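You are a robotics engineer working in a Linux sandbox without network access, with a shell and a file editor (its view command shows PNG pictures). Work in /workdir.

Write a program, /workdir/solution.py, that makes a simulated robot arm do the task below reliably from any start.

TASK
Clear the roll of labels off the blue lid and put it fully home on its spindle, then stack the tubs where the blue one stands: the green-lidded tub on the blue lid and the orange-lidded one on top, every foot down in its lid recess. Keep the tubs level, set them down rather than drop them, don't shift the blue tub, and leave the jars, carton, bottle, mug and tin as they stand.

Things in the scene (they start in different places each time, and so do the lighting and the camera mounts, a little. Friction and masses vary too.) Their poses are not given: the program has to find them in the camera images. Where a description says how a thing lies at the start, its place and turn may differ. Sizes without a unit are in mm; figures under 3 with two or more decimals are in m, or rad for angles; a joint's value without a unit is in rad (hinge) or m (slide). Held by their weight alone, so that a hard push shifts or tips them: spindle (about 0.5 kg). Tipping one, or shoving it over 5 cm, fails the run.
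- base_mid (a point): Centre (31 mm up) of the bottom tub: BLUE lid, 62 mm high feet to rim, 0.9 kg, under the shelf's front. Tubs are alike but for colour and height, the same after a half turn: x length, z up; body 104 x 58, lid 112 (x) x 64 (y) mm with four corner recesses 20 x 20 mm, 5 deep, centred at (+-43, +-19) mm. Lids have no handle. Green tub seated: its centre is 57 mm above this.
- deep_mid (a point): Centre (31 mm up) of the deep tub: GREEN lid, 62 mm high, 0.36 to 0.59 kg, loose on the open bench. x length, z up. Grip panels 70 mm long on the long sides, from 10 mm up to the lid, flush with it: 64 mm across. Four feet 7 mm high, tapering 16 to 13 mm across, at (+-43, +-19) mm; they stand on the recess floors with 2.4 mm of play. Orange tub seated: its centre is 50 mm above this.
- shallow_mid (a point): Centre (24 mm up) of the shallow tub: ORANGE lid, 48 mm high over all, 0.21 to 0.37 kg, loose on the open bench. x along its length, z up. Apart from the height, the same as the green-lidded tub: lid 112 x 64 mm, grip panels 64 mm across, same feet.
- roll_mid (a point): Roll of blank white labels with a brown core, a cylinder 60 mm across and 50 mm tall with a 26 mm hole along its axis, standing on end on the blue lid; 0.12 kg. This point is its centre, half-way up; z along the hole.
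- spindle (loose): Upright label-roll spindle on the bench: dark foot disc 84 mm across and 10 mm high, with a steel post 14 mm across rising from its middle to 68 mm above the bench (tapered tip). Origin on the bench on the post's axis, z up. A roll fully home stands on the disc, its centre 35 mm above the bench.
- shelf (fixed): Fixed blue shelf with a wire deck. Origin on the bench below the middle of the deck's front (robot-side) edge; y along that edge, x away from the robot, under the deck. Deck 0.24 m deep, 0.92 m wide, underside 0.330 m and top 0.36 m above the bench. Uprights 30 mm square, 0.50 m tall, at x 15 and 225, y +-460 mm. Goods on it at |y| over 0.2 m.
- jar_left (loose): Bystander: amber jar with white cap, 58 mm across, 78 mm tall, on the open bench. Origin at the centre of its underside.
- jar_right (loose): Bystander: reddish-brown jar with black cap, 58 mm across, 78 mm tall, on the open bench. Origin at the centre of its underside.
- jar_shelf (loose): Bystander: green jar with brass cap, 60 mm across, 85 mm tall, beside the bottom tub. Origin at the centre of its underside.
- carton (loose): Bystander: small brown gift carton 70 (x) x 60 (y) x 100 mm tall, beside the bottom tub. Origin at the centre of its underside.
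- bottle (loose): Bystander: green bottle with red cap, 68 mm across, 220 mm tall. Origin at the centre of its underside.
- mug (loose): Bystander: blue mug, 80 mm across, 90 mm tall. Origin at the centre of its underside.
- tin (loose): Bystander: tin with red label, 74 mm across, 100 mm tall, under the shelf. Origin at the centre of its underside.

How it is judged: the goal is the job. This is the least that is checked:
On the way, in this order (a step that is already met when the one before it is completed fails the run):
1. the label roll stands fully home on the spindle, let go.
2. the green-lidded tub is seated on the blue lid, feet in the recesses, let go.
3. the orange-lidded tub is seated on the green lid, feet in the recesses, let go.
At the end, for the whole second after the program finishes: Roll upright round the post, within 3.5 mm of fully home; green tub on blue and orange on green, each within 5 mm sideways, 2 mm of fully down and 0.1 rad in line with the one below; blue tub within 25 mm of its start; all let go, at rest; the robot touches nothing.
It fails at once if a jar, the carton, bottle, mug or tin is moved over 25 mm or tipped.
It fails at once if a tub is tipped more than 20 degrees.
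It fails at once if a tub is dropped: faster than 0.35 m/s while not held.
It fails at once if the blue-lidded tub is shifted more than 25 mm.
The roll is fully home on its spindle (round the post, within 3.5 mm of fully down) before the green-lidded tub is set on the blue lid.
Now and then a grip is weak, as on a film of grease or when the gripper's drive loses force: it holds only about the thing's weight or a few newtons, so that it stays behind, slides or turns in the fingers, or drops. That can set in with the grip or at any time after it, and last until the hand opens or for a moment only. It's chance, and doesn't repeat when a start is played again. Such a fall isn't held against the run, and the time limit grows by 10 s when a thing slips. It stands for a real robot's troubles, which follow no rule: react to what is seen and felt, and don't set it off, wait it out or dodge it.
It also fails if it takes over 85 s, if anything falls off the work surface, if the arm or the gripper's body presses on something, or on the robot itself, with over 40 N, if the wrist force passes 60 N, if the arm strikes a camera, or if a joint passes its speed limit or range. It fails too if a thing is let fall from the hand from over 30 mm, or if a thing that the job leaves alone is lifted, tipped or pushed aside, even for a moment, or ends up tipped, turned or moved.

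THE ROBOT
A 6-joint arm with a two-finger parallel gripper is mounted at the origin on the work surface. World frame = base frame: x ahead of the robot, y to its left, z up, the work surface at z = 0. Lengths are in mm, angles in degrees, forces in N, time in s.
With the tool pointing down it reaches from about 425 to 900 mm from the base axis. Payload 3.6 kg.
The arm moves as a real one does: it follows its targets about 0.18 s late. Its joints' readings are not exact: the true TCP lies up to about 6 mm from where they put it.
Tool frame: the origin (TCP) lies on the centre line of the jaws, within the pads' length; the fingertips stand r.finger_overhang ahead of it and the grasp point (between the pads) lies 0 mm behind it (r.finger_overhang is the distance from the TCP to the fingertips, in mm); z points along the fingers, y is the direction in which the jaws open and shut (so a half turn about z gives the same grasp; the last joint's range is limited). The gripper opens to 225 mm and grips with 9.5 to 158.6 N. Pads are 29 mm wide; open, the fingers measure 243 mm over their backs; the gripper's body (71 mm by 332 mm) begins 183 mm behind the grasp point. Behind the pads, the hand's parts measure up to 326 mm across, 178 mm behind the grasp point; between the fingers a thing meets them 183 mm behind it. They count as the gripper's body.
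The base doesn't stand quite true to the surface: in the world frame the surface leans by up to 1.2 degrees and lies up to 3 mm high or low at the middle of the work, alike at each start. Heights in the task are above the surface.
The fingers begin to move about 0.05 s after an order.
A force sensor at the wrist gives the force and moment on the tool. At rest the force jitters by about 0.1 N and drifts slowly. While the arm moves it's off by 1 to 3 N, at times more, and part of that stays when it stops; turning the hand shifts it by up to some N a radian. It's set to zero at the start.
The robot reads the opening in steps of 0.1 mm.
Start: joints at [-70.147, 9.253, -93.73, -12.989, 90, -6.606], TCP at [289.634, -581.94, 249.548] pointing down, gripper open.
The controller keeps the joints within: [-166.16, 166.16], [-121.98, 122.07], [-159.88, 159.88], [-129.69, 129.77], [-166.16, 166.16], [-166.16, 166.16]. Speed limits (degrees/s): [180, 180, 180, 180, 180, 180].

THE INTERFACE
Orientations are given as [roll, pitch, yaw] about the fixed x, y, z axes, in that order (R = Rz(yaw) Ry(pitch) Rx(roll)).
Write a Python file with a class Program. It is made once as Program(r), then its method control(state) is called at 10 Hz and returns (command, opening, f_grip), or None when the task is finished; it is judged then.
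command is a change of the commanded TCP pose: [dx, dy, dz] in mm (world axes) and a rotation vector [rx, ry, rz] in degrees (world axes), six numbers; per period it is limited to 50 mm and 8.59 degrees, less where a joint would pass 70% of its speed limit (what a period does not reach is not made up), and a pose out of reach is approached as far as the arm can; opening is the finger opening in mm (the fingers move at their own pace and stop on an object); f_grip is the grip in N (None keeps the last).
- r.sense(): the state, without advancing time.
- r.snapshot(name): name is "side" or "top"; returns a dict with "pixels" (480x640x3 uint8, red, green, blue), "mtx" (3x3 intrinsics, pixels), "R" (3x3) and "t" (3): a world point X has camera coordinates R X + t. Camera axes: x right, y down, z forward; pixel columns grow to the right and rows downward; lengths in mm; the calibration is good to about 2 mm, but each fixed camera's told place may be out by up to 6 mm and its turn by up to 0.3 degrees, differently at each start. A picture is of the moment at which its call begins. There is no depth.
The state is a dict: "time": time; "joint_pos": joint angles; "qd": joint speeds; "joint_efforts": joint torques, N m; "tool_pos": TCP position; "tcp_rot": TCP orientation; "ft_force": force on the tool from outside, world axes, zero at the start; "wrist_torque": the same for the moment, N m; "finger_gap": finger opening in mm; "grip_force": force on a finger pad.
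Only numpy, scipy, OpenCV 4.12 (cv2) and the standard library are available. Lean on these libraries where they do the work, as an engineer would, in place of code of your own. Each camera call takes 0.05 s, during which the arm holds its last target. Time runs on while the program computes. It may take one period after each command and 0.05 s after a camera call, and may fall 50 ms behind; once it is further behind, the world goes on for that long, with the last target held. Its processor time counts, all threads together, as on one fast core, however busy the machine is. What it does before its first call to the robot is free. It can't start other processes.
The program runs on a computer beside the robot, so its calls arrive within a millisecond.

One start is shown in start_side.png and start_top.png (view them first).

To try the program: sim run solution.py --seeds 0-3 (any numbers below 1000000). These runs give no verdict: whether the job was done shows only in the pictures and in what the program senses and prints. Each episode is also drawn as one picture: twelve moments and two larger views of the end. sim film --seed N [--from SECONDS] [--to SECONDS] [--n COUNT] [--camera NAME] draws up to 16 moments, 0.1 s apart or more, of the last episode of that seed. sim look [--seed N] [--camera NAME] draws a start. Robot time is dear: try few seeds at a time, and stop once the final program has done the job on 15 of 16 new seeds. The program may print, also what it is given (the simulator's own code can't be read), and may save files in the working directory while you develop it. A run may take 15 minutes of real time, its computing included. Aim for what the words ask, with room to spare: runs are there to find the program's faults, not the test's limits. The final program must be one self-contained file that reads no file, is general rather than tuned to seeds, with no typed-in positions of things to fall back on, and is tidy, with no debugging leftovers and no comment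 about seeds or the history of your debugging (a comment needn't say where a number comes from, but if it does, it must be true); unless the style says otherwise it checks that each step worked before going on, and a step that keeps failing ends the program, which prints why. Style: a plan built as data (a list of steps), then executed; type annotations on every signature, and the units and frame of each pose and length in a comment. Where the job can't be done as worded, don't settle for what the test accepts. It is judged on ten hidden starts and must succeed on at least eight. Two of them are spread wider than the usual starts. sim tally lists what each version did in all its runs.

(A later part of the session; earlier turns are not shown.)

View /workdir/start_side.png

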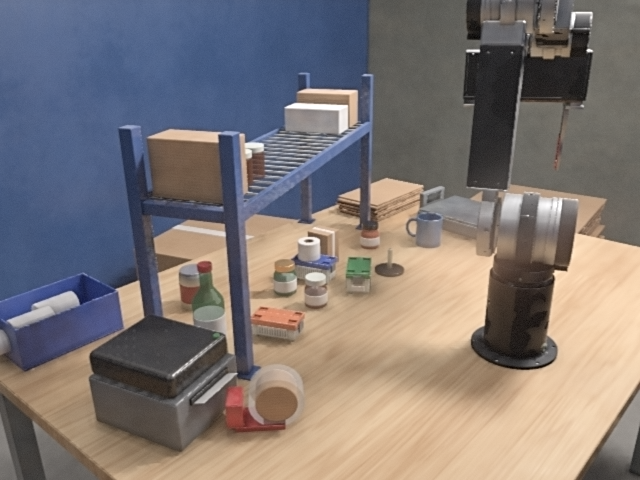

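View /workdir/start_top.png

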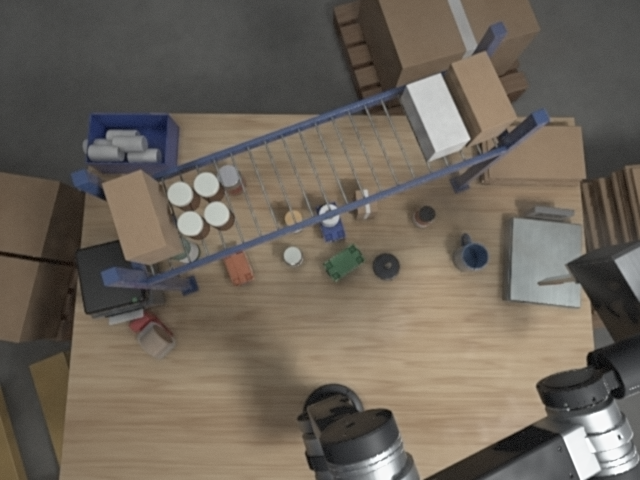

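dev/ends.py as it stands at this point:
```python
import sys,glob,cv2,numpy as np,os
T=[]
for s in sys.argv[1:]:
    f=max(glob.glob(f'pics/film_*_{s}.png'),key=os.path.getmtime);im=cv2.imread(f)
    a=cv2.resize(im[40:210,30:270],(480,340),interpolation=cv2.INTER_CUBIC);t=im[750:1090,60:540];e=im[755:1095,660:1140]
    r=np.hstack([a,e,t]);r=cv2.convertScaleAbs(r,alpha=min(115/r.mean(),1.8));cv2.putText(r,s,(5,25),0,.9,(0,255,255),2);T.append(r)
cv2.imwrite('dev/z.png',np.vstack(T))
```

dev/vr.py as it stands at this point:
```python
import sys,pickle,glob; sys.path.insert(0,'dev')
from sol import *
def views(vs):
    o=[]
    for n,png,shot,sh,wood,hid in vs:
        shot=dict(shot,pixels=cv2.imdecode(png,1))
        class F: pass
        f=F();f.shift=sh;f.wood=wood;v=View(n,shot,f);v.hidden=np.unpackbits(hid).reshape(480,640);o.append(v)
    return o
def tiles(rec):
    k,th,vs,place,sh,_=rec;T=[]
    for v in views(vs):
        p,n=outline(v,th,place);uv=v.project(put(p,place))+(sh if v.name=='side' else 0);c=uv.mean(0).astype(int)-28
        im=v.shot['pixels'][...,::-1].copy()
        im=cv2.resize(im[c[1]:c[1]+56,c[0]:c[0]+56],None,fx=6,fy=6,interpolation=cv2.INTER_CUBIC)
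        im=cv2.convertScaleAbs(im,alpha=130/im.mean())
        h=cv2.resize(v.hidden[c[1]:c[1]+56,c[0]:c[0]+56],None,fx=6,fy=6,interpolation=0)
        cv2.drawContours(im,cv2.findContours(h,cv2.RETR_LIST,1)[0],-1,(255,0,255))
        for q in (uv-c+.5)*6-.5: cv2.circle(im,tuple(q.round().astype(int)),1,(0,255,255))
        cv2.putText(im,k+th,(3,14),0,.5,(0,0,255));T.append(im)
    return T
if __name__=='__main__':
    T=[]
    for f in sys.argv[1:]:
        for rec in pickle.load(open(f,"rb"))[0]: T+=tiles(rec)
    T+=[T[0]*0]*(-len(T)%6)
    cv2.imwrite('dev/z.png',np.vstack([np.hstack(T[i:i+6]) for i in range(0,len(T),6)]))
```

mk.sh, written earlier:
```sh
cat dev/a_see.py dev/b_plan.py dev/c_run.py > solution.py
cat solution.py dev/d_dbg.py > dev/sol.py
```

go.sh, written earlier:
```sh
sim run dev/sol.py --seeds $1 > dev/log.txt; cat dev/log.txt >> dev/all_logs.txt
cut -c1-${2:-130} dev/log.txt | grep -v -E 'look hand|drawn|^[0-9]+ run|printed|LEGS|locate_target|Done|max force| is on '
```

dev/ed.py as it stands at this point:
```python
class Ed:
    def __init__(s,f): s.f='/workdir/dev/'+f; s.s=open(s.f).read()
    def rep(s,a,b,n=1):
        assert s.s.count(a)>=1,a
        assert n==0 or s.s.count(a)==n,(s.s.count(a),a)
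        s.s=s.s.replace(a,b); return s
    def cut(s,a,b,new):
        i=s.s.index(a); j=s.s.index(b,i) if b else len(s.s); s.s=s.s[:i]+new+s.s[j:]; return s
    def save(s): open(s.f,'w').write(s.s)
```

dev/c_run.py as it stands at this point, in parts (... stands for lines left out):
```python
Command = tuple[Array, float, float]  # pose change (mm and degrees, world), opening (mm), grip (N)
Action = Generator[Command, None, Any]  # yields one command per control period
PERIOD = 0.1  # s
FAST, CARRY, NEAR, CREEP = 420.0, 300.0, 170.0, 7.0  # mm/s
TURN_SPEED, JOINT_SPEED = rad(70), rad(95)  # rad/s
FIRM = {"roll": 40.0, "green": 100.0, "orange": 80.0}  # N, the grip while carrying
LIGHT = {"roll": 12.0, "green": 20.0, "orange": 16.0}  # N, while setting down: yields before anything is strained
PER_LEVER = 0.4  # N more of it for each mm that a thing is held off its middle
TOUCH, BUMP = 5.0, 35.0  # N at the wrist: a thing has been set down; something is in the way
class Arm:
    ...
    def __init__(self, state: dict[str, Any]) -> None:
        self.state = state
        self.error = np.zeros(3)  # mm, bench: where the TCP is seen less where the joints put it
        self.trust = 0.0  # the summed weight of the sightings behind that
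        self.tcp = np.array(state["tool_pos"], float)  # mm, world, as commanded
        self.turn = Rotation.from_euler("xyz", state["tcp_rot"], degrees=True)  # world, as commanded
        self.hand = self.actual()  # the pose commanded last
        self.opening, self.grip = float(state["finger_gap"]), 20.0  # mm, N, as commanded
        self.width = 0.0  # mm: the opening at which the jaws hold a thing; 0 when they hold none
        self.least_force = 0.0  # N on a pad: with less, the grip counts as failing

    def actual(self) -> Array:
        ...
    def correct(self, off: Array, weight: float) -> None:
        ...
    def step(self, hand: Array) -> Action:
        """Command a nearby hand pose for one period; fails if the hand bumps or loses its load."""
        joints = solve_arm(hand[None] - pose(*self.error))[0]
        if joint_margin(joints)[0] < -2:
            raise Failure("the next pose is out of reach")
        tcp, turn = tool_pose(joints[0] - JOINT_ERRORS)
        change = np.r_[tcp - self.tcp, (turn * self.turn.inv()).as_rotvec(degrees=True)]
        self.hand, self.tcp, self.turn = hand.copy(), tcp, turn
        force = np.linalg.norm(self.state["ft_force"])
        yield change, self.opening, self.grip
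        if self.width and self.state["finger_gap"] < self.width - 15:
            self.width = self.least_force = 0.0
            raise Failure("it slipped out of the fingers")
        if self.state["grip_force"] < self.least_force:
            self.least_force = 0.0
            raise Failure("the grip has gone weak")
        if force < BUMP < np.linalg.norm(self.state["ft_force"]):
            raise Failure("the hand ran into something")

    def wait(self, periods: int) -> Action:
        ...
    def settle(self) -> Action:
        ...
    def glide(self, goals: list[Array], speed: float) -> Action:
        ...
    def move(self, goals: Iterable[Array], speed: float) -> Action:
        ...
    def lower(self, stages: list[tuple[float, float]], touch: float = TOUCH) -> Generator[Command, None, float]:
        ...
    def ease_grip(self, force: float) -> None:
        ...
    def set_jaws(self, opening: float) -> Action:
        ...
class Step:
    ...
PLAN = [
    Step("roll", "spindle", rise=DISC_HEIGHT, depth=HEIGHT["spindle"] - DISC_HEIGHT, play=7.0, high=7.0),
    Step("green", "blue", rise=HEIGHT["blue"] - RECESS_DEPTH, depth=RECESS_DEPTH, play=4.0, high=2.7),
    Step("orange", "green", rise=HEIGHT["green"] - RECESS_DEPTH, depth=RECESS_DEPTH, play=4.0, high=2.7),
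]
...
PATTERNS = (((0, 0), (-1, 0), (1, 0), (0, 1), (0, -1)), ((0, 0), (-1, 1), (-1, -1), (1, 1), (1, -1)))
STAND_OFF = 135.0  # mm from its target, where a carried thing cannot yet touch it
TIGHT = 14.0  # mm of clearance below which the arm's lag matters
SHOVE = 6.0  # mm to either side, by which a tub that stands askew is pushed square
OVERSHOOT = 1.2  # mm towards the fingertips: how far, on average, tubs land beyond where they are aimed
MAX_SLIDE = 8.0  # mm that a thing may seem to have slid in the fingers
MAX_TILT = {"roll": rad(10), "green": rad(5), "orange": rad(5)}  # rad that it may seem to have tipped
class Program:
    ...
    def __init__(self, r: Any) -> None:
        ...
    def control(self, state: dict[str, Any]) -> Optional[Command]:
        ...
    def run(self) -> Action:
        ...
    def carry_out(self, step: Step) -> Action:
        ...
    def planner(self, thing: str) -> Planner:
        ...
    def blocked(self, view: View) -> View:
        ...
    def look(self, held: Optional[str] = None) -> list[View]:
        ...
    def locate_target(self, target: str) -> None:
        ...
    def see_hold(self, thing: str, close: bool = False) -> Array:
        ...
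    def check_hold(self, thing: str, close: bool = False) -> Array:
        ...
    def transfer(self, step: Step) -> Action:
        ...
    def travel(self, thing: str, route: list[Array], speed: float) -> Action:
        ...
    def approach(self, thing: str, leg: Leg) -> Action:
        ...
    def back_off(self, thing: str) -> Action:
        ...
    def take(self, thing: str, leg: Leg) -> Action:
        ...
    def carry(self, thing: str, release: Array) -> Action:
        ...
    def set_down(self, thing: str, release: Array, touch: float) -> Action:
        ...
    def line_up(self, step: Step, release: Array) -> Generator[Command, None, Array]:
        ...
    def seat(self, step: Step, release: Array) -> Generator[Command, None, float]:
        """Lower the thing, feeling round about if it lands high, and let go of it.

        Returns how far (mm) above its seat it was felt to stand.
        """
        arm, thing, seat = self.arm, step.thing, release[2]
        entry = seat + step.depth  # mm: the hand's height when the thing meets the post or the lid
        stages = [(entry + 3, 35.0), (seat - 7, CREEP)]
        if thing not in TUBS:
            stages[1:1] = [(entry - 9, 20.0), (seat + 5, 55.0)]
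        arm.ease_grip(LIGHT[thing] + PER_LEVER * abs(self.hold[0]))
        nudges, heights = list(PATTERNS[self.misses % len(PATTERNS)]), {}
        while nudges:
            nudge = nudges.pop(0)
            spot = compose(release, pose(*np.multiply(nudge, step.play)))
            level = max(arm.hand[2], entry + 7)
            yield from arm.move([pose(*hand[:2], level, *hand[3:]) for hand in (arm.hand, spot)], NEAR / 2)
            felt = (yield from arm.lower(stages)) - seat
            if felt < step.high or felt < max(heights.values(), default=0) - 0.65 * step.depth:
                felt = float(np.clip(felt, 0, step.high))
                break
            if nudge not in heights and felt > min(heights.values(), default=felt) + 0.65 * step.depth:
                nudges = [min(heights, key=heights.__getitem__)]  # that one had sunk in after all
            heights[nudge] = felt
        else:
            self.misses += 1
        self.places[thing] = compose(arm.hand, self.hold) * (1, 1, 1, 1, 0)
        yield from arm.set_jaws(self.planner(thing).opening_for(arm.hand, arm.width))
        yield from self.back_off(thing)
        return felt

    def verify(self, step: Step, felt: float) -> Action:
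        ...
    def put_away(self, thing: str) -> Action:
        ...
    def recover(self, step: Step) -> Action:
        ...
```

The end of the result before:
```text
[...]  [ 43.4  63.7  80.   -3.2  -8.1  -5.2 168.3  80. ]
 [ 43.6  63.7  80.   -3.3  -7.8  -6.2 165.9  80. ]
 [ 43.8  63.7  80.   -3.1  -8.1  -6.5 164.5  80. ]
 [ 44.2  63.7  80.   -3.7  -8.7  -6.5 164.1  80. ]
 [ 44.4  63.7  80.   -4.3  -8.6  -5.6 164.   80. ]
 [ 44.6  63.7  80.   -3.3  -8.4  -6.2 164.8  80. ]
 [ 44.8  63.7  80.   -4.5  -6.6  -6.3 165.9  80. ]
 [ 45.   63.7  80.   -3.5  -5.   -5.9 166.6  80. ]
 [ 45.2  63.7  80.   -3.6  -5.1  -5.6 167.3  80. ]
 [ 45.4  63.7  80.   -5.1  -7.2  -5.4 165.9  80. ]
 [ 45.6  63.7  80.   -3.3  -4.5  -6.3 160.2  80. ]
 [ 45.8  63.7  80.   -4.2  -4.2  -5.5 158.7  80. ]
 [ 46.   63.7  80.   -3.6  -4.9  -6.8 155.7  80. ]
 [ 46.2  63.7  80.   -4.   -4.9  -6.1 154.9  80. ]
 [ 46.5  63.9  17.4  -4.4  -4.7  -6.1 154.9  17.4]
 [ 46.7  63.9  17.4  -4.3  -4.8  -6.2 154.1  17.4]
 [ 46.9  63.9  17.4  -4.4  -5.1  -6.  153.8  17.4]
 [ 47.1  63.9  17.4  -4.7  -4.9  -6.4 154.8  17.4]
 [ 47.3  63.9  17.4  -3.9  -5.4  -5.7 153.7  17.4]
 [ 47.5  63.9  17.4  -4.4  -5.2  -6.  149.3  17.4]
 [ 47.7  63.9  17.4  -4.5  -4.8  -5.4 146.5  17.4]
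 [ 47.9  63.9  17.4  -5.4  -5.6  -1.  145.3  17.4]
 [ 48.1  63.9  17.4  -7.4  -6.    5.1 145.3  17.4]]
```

```bash
cd /workdir; python3 - <<'E'
import sys; sys.path.insert(0,'/workdir/dev')
from ed import Ed
e=Ed('c_run.py')
e.rep("""        self.opening, self.grip = float(state["finger_gap"]), 20.0  # mm, N, as commanded
""","""        self.opening, self.grip = float(state["finger_gap"]), 20.0  # mm and N, as wanted
        self.squeeze = self.grip  # N, as commanded: a sudden drop would let the load slide
""")
e.rep("        yield change, self.opening, self.grip\n","        self.squeeze = max(self.grip, 0.72 * self.squeeze)\n        yield change, self.opening, self.squeeze\n")
e.rep("level = max(arm.hand[2], entry + 7)","level = max(arm.hand[2], entry + 6 + min([*heights.values(), 6.0]) * bool(heights))")
e.save()
E
sh dev/mk.sh; sh dev/go.sh 23,24,25,41,45 | grep -v see_hold; python3 dev/ends.py 23 24 25 41 45
```

View /workdir/dev/z.png

```text
seed 23: ran (59.59 s, 1.79 s of it while the program computed)
  peaks (forces smoothed over 0.04 s; joint_speed as a share of its limit): {'wrist_N': 8.8, 'joint_speed': 0.52}
    11.9   lower: above floor 6.7 dF [-3.   1.1  8.9] z [-0.4 -0.2 -0.4 -0.5  4.3  8.9]
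    13.8   verify roll [ 0.5 -0.7  1.4  0.3  0. ] [0.88, 0.56] sig [0.8 0.3 0.7 2.8 0.9] sh [ 0. -0.] 
    22.3   lower: above floor 7.8 dF [-3.  -0.2 13. ] z [ 1.   1.4  1.3  1.4  9.7 13. ]
         xrival [ 2.3  1.9 -0.4 -0.   0.2] 0.27
    35.8   lower: above floor 7.9 dF [-3.5 -0.5 10.8] z [-0.3 -0.3 -0.6  2.8  8.5 10.8]
    37.2   verify green [-0.9  0.2 -3.4 -0.7 -0.9] [0.62, 0.82] sig [2.  0.3 0.7 0.7 0.5] sh [-0.  0.] 
    46.5   lower: above floor 7.7 dF [-2.7  1.6 12.5] z [ 1.   1.1  1.   1.   9.1 12.5]
    56.7   lower: above floor 7.2 dF [-2.5 -0.3 10.3] z [ 0.1  0.5  0.9  3.8  8.2 10.3]
    58.2   verify orange [-1.9  0.5 -0.3 -2.6 -0.1] [0.62, 0.63] sig [0.9 0.4 0.6 0.8 0.6] sh [-0. -0.] 
    /workdir/data/run_6478_15.pkl
seed 24: ran (85.95 s, 1.85 s of it while the program computed)
  peaks (forces smoothed over 0.04 s; joint_speed as a share of its limit): {'wrist_N': 19.5, 'joint_speed': 0.47}
    12.2   lower: above floor 6.6 dF [-3.2  3.2 14. ] z [-0.3 -0.6 -0.5 -0.3 11.3 14. ]
    14.1   verify roll [ 1.1 -0.7  0.1  0.1  0.3] [0.95, 0.67] sig [0.5 0.5 0.7 2.9 0.7] sh [ 0.1 -0. ] 
    27.3   lower: above floor 13.1 dF [-3.7  0.7 10.7] z [ 1.4  1.4  0.1  3.   7.7 10.7]
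    29.2   lower: above floor 13.0 dF [-1.8 -0.1  9.7] z [-0.6 -0.5  0.2  0.9  5.2  9.7]
    30.9   lower: above floor 17.9 dF [-5.7  0.6 16.1] z [ 0.  -0.4  0.5 -0.4 13.4 16.1]
    33.1   lower: above floor 13.0 dF [-4.2 -0.3 13.2] z [-0.3 -0.3 -0.1  4.2 11.2 13.2]
    34.5   verify green [-6.5  0.2  0.4  1.7  0.7] [0.27, 0.8] sig [2.7 0.5 0.7 1.1 0.8] sh [0. 0.] 
    34.5 s: green on blue, try 1: it is not seated: 6.5 mm aside, 1.6 mm high, 53% of its outline seen.
    35.0   confirm green [13.8 -1.9 -1.1  1.  -0. ] [0.3, 0.82] sig [4.2 0.5 2.2 1.  0. ] sh [-1.   0.5] [648.1  18.5  61.7  -8.7 
    41.8   lower: above floor 16.5 dF [-3.7  0.4 12. ] z [ 0.3  0.3 -0.5  0.6  9.5 12. ]
    43.6   lower: above floor 16.5 dF [-4.2 -2.3 13.3] z [ 2.5 -0.3 -1.3 -0.3 10.3 13.3]
    45.4   lower: above floor 16.4 dF [-4.3  1.7 12.9] z [ 0.   0.1 -0.5  0.5 10.6 12.9]
    47.2   lower: above floor 16.5 dF [-4.5  0.2 12.8] z [ 1.8 -0.4 -0.6 -0.8  9.6 12.8]
    49.0   lower: above floor 16.5 dF [-4.3  0.1 14. ] z [ 2.7  0.7 -0.5 -0.3 11.  14. ]
    50.5   verify green [ 4.5 -3.7  5.4  0.1 -0.4] [0.3, 0.8] sig [2.1 0.5 0.7 1.1 0.6] sh [-0. -0.] 
    50.5 s: green on blue, try 2: it is not seated: 4.5 mm aside, 7.4 mm high, 55% of its outline seen.
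    51.0   confirm green [ 1.1 -1.9 -1.6  0.8 -0. ] [0.27, 0.85] sig [1.4 0.5 2.2 0.8 0. ] sh [0.6 0.7] [675.4   8.6  64.6 -11.6  
    57.8   lower: above floor 14.6 dF [-4.3  0.3 13.9] z [-0.7 -0.8 -0.4  2.8 10.6 13.9]
    59.7   lower: above floor 14.4 dF [-4.5  0.1 12.2] z [-0.1 -0.4 -0.5  4.2  9.5 12.2]
    62.3   lower: above floor 9.7 dF [-5.8  1.4 10.7] z [ 1.7  2.   2.4  2.5  8.9 10.7]
    63.8   verify green [-2.7 -4.4  0.5  1.3  0.6] [0.37, 0.85] sig [2.4 0.4 0.7 0.8 0.7] sh [ 0. -0.] 
         xrival [-4.2  1.4  0.3 -0.2  0.6] 0.37
    73.2   lower: above floor 7.7 dF [-6.1 -0.1 21.7] z [ 1.1  1.2  1.2  1.2 17.7 21.7]
    83.2   lower: above floor 8.1 dF [-3.5  0.4 10.4] z [ 0.2  0.2  0.7  5.   9.7 10.4]
    /workdir/data/run_6360_5.pkl
    84.6   verify orange [ 2.2 -1.5 -1.1 -1.5 -0.1] [0.38, 0.58] sig [1.  0.5 0.6 0.8 0.6] sh [0. 0.] 
    /workdir/data/run_6360_5.pkl
seed 25: ran (67.0 s, 1.6 s of it while the program computed)
  peaks (forces smoothed over 0.04 s; joint_speed as a share of its limit): {'wrist_N': 15.07, 'joint_speed': 0.5}
    13.9   lower: above floor 7.1 dF [-4.6 -1.5 12.8] z [ 0.2 -0.   0.1  4.  10.2 12.8]
    15.7   verify roll [ 0.9 -0.   0.1 -0.2  0.2] [0.88, 0.54] sig [0.5 0.4 0.5 2.8 0.7] sh [-0. -0.] 
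    25.2   lower: above floor 7.6 dF [-3.1  2.9 19.2] z [ 1.3  1.4  1.6  1.7 15.2 19.2]
    34.9   lower: above floor 13.9 dF [-2.9  0.4 10.9] z [-0.2  0.1  0.2  1.8  7.1 10.9]
    37.6   lower: above floor 9.0 dF [-3.1  1.6 11.7] z [ 0.2  0.5  0.5  3.7  8.4 11.7]
    39.1   verify green [ 4.  -1.6 -3.  -0.1 -0.4] [0.52, 0.68] sig [1.2 0.4 0.7 0.9 0.6] sh [0. 0.] 
    50.4   lower: above floor 7.7 dF [-3.  -0.6 13.4] z [ 1.   1.1  0.9  0.7 11.1 13.4]
    64.2   lower: above floor 7.4 dF [-3.7 -1.4 11. ] z [ 0.3  0.1  0.   4.7 10.  11. ]
    65.7   verify orange [ 2.  -2.5 -0.3  0.1 -0.3] [0.22, 0.65] sig [1.8 0.7 0.7 1.3 0.6] sh [-0.  0.] 
    /workdir/data/run_6298_40.pkl
seed 41: ran (63.93 s, 1.43 s of it while the program computed)
  peaks (forces smoothed over 0.04 s; joint_speed as a share of its limit): {'wrist_N': 15.46, 'joint_speed': 0.5}
    11.6   lower: above floor 8.2 dF [-3.6 -3.7 14. ] z [-0.   0.   0.   3.6 11.6 14. ]
    13.4   verify roll [ 0.8  0.3  0.2 -0.1 -0.4] [0.88, 0.65] sig [0.6 0.3 0.5 2.8 0.7] sh [-0. -0.] 
    22.7   lower: above floor 7.5 dF [-3.9  2.9 18.4] z [ 1.3  1.3  1.2  1.5 10.5 18.4]
    32.2   lower: above floor 8.4 dF [-3.6  0.1 11.2] z [-0.1 -0.2 -0.1  2.   8.4 11.2]
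    33.8   verify green [-0.4 -1.1 -1.3  0.2 -0.1] [0.53, 0.57] sig [1.1 0.4 0.6 0.8 0.6] sh [0. 0.] 
    42.5   lower: above floor 7.8 dF [-2.7  1.9 12.5] z [ 1.1  1.4  1.1  1.2  9.9 12.5]
    55.0   lower: above floor 14.7 dF [-3.8  1.   9.8] z [-0.5  0.1 -0.   3.6  8.9  9.8]
    57.2   lower: above floor 13.9 dF [-3.5  1.5  9.4] z [4.  0.8 1.  1.  7.9 9.4]
    59.0   lower: above floor 18.2 dF [-5.7  0.8 15.8] z [ 1.6 -1.3  2.6  0.2 14.6 15.8]
    61.1   lower: above floor 13.3 dF [-4.4  1.4 11.2] z [ 0.4  0.6  0.9  3.2  8.9 11.2]
    62.6   verify orange [-4.  -1.9 -0.5  2.1  0.8] [0.3, 0.7] sig [1.1 0.7 0.7 0.9 0.6] sh [0. 0.] 
    /workdir/data/run_5408_15.pkl
seed 45: ran (68.0 s, 1.8 s of it while the program computed)
  peaks (forces smoothed over 0.04 s; joint_speed as a share of its limit): {'wrist_N': 15.79, 'joint_speed': 0.51}
    13.2   lower: above floor 7.3 dF [-2.9  1.2 10.5] z [-0.2 -0.4 -0.2 -0.3  7.9 10.5]
    15.2   verify roll [ 1.1 -1.1  2.4  0.4 -0.2] [0.44, 0.68] sig [0.7 0.6 0.7 2.8 0.8] sh [ 0. -0.] 
         xrival [14.   6.2  3.2  0.4 -1.8] 0.33
    30.5   lower: above floor 6.9 dF [-2.6 -2.7 14.8] z [ 1.4  1.4  2.3  4.6  8.3 14.8]
    41.3   lower: above floor 7.7 dF [-2.6  0.4 12. ] z [-0.1 -0.2  0.6  2.5  9.  12. ]
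    42.9   verify green [ 1.9 -1.2 -1.7  1.3 -0.2] [0.5, 0.65] sig [1.3 0.4 0.6 0.7 0.6] sh [-0.  0.] 
    51.9   lower: above floor 11.2 dF [-1.   1.3 10.3] z [ 1.2  1.4  1.3  1.3  8.5 10.3]
    65.2   lower: above floor 7.3 dF [-2.1 -0.1  7.6] z [-0.3 -0.2  0.  -0.1  4.4  7.6]
    66.7   verify orange [ 0.4 -1.2  0.  -0.2  0. ] [0.55, 0.58] sig [0.9 0.4 0.6 0.7 0.5] sh [-0. -0.] 
    /workdir/data/run_5314_4.pkl
```

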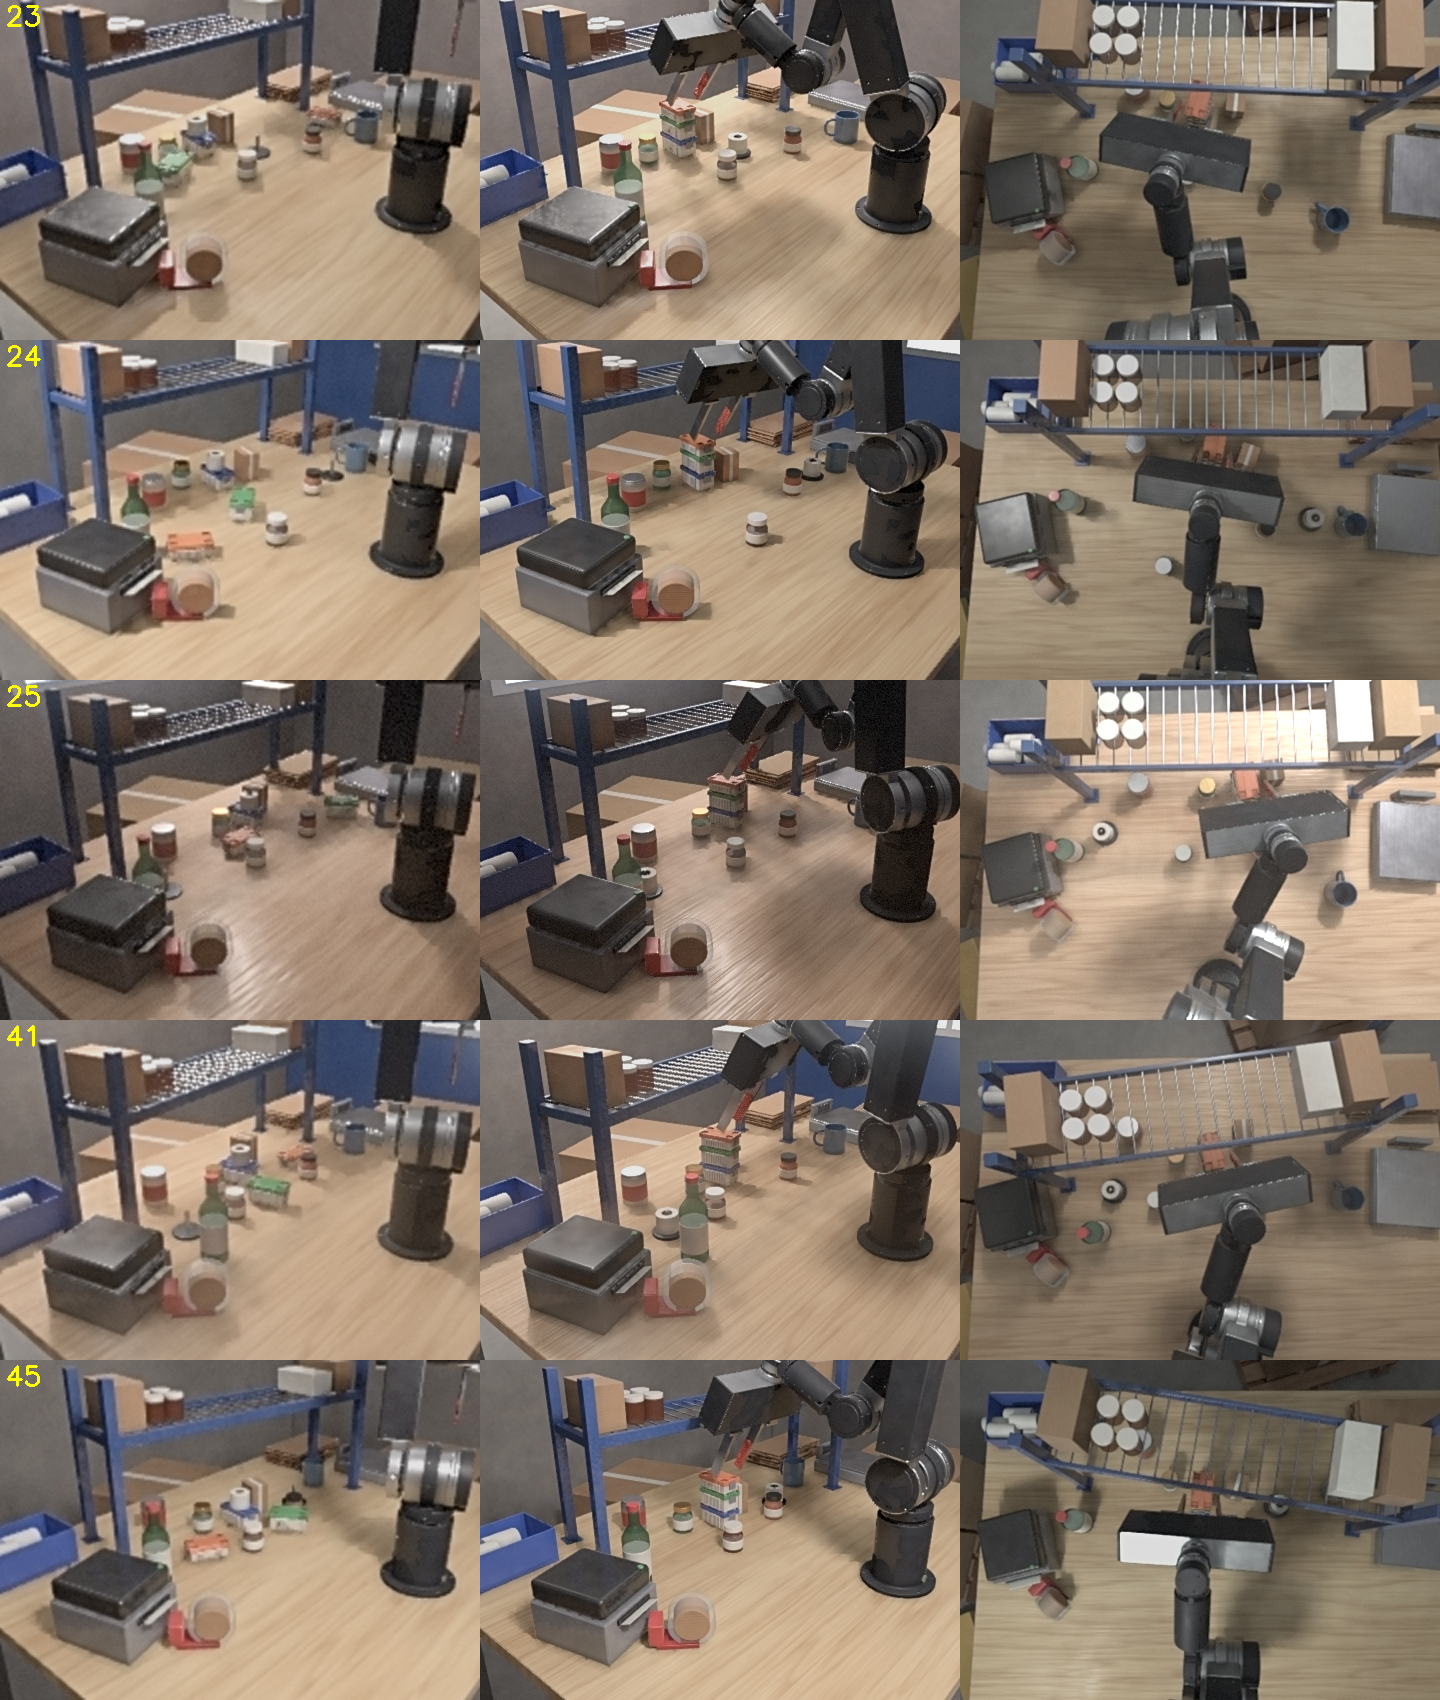

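```bash
cd /workdir; export OMP_NUM_THREADS=1 OPENBLAS_NUM_THREADS=1; awk '/seed 24: /,/seed 25: /' dev/log.txt | cut -c1-180 | sed -n '12,24p'; awk '/seed 41: /,/seed 45: /' dev/log.txt | grep orange | cut -c1-290;  python3 -c "
import pickle,numpy as np
np.set_printoptions(precision=1,suppress=True,linewidth=200)
for f,a,b in (('5408_15',52.0,55.1),('6360_5',24.4,27.4)):
  S,L,P=pickle.load(open('data/run_%s.pkl'%f,'rb'))
  print(L[(L[:,0]>a)&(L[:,0]<b)][:,[0,1,2,3,4,5,11,13]])"; python3 - <<'E'
import sys,pickle; sys.path.insert(0,'dev')
from vr import *
T=[]
for f,th in (('6360_5','green'),('5408_15','orange')):
    S=pickle.load(open('data/run_%s.pkl'%f,'rb'))[0]
    v=[i for i,r in enumerate(S) if r[0]=='verify' and r[1]==th][0]
    for i in (v-5,v-4,v-3,v-2,v-1,v): T+=tiles(S[i])
cv2.imwrite('dev/z.png',np.vstack([np.hstack(T[i:i+6]) for i in range(0,len(T),6)]))
E
```

View /workdir/dev/z.png

```text
    14.1   verify roll [ 1.1 -0.7  0.1  0.1  0.3] [0.95, 0.67] sig [0.5 0.5 0.7 2.9 0.7] sh [ 0.1 -0. ] 
    14.1 s: roll is on spindle: 1.1 mm aside, 0.1 mm high, 81% of its outline seen.
    14.1 LEGS green [(([462.7, 108.7,  32. , -54.2,  31.5]), ([667.1,  14.9,  89. , -10. ,  31.5]), ([ -3. ,   0. , -32. ,   0. , -31.5]))]
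    18.1   look hand [-1.4 -0.3 -0.   0.2  0. ] [0.57] sig [0.2 0.3 0.  0.1 0. ] sh [0. 0.] 
    21.5   see_hold green [-0.7 -1.3  0.5  0.1 -0.4] [0.42, 0.25] sig [1.1 0.6 1.5 0.6 0.6] sh [ 0.5 -0. ] 
    23.0   see_hold green [ 0.6  0.5  0.9  0.6 -0.5] [0.3, 0.28] sig [1.3 0.6 1.6 0.5 0.9] sh [1.1 0.1] 
    23.0   locate_target blue [ 0.1 -0.2  0.  -0.6 -0. ] [0.75, 0.42] sig [0.9 0.3 0.  0.6 0. ] sh [-0.5 -0.6] 
    23.0   locate_target blue [ 5.3 -1.6  0.   0.6 -0. ] [0.75, 0.35] sig [1.  0.3 0.  0.7 0. ] sh [-0.  -0.3] 
    25.2   see_hold green [-1.9  0.3  0.3  0.2  0.7] [0.12, 0.28] sig [2.7 0.8 0.9 0.6 0.8] sh [ 0. -0.] 
    27.3   lower: above floor 13.1 dF [-3.7  0.7 10.7] z [ 1.4  1.4  0.1  3.   7.7 10.7]
    29.2   lower: above floor 13.0 dF [-1.8 -0.1  9.7] z [-0.6 -0.5  0.2  0.9  5.2  9.7]
    30.9   lower: above floor 17.9 dF [-5.7  0.6 16.1] z [ 0.  -0.4  0.5 -0.4 13.4 16.1]
    33.1   lower: above floor 13.0 dF [-4.2 -0.3 13.2] z [-0.3 -0.3 -0.1  4.2 11.2 13.2]
    33.8 LEGS orange [(([ 515.2, -203. ,   27. ,   -6.3,   15. ]), ([ 458.4, -272. ,   27. ,  -30. ,   15. ]), ([ -4.,   0., -27.,  90., -15.])), (([ 452. , -275.2,   27. ,   60. ,   28.5]), ([566.1,   9.2, 141. ,  10.8,  28.5]), ([  6. ,   0. , -27. ,   0. , -28.5]))]
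    39.1   see_hold orange [-2.3 -1.4 -0.2  0.2  0.6] [0.42, 0.35] sig [3.4 1.2 1.8 0.6 0.8] sh [0.2 0.1] 
    49.5   see_hold orange [-0.6  1.8 -0.7 -0.   1.1] [0.32, 0.28] sig [1.2 0.8 1.7 0.6 0.9] sh [-0.1  0.1] 
    51.6   see_hold orange [-0.6  0.7  1.4 -0.2  2.7] [0.32, 0.27] sig [1.4 0.6 1.7 0.6 1.3] sh [ 0.5 -0.1] 
    53.6   see_hold orange [-0.5  2.9 -0.5  0.  -0.4] [0.27, 0.35] sig [1.1 0.8 0.7 0.6 0.7] sh [0. 0.] 
    62.6   verify orange [-4.  -1.9 -0.5  2.1  0.8] [0.3, 0.7] sig [1.1 0.7 0.7 0.9 0.6] sh [0. 0.] 
    62.6 s: orange is on green: 4.0 mm aside, 1.1 mm high, 50% of its outline seen.
[[ 52.   63.8  79.8  -0.3  -4.4  -2.  163.4  80. ]
 [ 52.1  63.8  79.8  -0.   -3.8  -2.1 163.2  80. ]
 [ 52.2  63.8  79.8   1.6  -1.5  -2.1 163.2  80. ]
 [ 52.3  63.8  79.8   2.6   0.6  -2.8 163.5  80. ]
 [ 52.4  63.8  79.8   1.8   1.6  -2.8 164.1  80. ]
 [ 52.5  63.8  79.8   0.9   0.8  -2.1 164.6  80. ]
 [ 52.6  63.8  79.8   0.3  -1.9  -2.2 164.7  80. ]
 [ 52.7  63.8  79.8   1.1  -1.7  -1.9 164.4  80. ]
 [ 52.8  63.8  79.8   0.5  -0.2  -2.7 163.2  80. ]
 [ 52.9  63.8  79.8   0.9  -0.   -2.5 161.9  80. ]
 [ 53.   63.8  79.8   0.1  -1.1  -2.3 160.5  80. ]
 [ 53.1  63.8  79.8   0.5  -1.   -2.5 158.3  80. ]
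 [ 53.2  63.8  79.8   0.6  -1.3  -3.2 156.2  80. ]
 [ 53.3  63.8  79.8   0.2  -1.   -2.9 155.4  80. ]
 [ 53.4  63.8  79.8   0.5  -1.5  -2.4 155.8  80. ]
 [ 53.5  63.8  79.8   0.5  -1.4  -2.3 156.1  80. ]
 [ 53.7  63.9  57.4   0.3  -1.5  -2.7 156.4  18.2]
 [ 53.8  64.   41.3   0.4  -1.4  -2.8 156.8  18.2]
 [ 53.9  64.2  29.8   0.2  -1.1  -3.  157.8  18.2]
 [ 54.   64.2  21.4   0.8  -1.9  -2.  158.5  18.2]
 [ 54.1  64.3  18.1   0.5  -1.6  -3.  157.7  18.2]
 [ 54.2  64.3  18.1   0.5  -1.6  -2.7 157.2  18.2]
 [ 54.3  63.9  18.2  -0.2  -1.2  -2.7 156.6  18.2]
 [ 54.4  63.9  18.2   0.   -1.3  -4.6 153.4  18.2]
 [ 54.5  63.9  18.2   0.7  -1.   -2.5 153.4  18.2]
 [ 54.6  63.9  18.2   0.2  -0.3  -1.9 152.1  18.2]
 [ 54.7  63.9  18.2   0.2   0.1  -2.  150.3  18.2]
 [ 54.8  63.9  18.2  -0.6  -0.5   1.6 149.3  18.2]
 [ 54.9  63.9  18.2  -2.8  -0.8   6.9 149.1  18.2]
 [ 55.   63.9  18.2  -3.   -1.    7.8 149.   18.2]]
[[ 24.5  63.8  60.6   0.2  -1.8  -4.5 152.  100. ]
 [ 24.6  63.8  60.6  -0.1  -1.2  -5.4 141.2 100. ]
 [ 24.7  63.8  60.6   0.5  -1.8  -5.7 129.8 100. ]
 [ 24.8  63.8  60.6   0.9  -2.1  -6.9 120.  100. ]
 [ 24.9  63.8  60.6   0.9  -2.   -7.1 114.1 100. ]
 [ 25.   63.8  60.6   0.2  -1.6  -6.2 112.3 100. ]
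 [ 25.1  63.8  60.6   0.2  -1.9  -5.7 112.  100. ]
 [ 25.2  63.8  60.6   0.   -1.5  -5.5 112.1 100. ]
 [ 25.4  63.8  60.6  -0.   -1.6  -5.8 112.1  21.6]
 [ 25.5  63.8  51.8   0.1  -1.8  -5.9 112.5  21.6]
 [ 25.6  63.8  37.3   0.1  -1.5  -5.4 113.3  21.6]
 [ 25.7  63.9  26.9  -0.2  -1.8  -5.4 113.8  21.6]
 [ 25.8  63.9  21.6   0.   -1.5  -4.1 113.9  21.6]
 [ 25.9  63.9  21.6  -0.1  -1.5  -3.3 113.1  21.6]
 [ 26.   63.9  21.6  -0.5  -1.6  -4.9 112.5  21.6]
 [ 26.1  63.9  21.6  -1.2  -1.3  -4.3 112.1  21.6]
 [ 26.2  63.9  21.6  -1.   -1.6  -7.  108.1  21.6]
 [ 26.3  63.9  21.6  -0.5  -1.6  -5.7 105.6  21.6]
 [ 26.4  63.9  21.6  -0.2  -1.8  -5.8 103.4  21.6]
 [ 26.5  63.9  21.6  -0.1  -1.5  -6.4 100.7  21.6]
 [ 26.6  63.9  21.6  -0.   -1.4  -5.8  99.1  21.6]
 [ 26.7  63.9  21.6  -0.7  -1.3  -5.2  98.3  21.6]
 [ 26.8  63.9  21.6  -2.8  -0.8  -4.   97.7  21.6]
 [ 26.9  63.9  21.6  -2.9  -0.9  -4.1  97.1  21.6]
 [ 27.   63.9  21.6  -0.7  -1.4  -5.3  96.3  21.6]
 [ 27.1  63.9  21.6  -0.   -1.6  -2.5  95.2  21.6]
 [ 27.2  63.9  21.6  -1.4  -1.7   2.2  95.1  21.6]
 [ 27.3  63.9  21.6  -3.6  -0.8   5.3  95.   21.6]
 [ 27.4  63.9  21.6  -3.7  -0.7   5.3  95.   21.6]]
```

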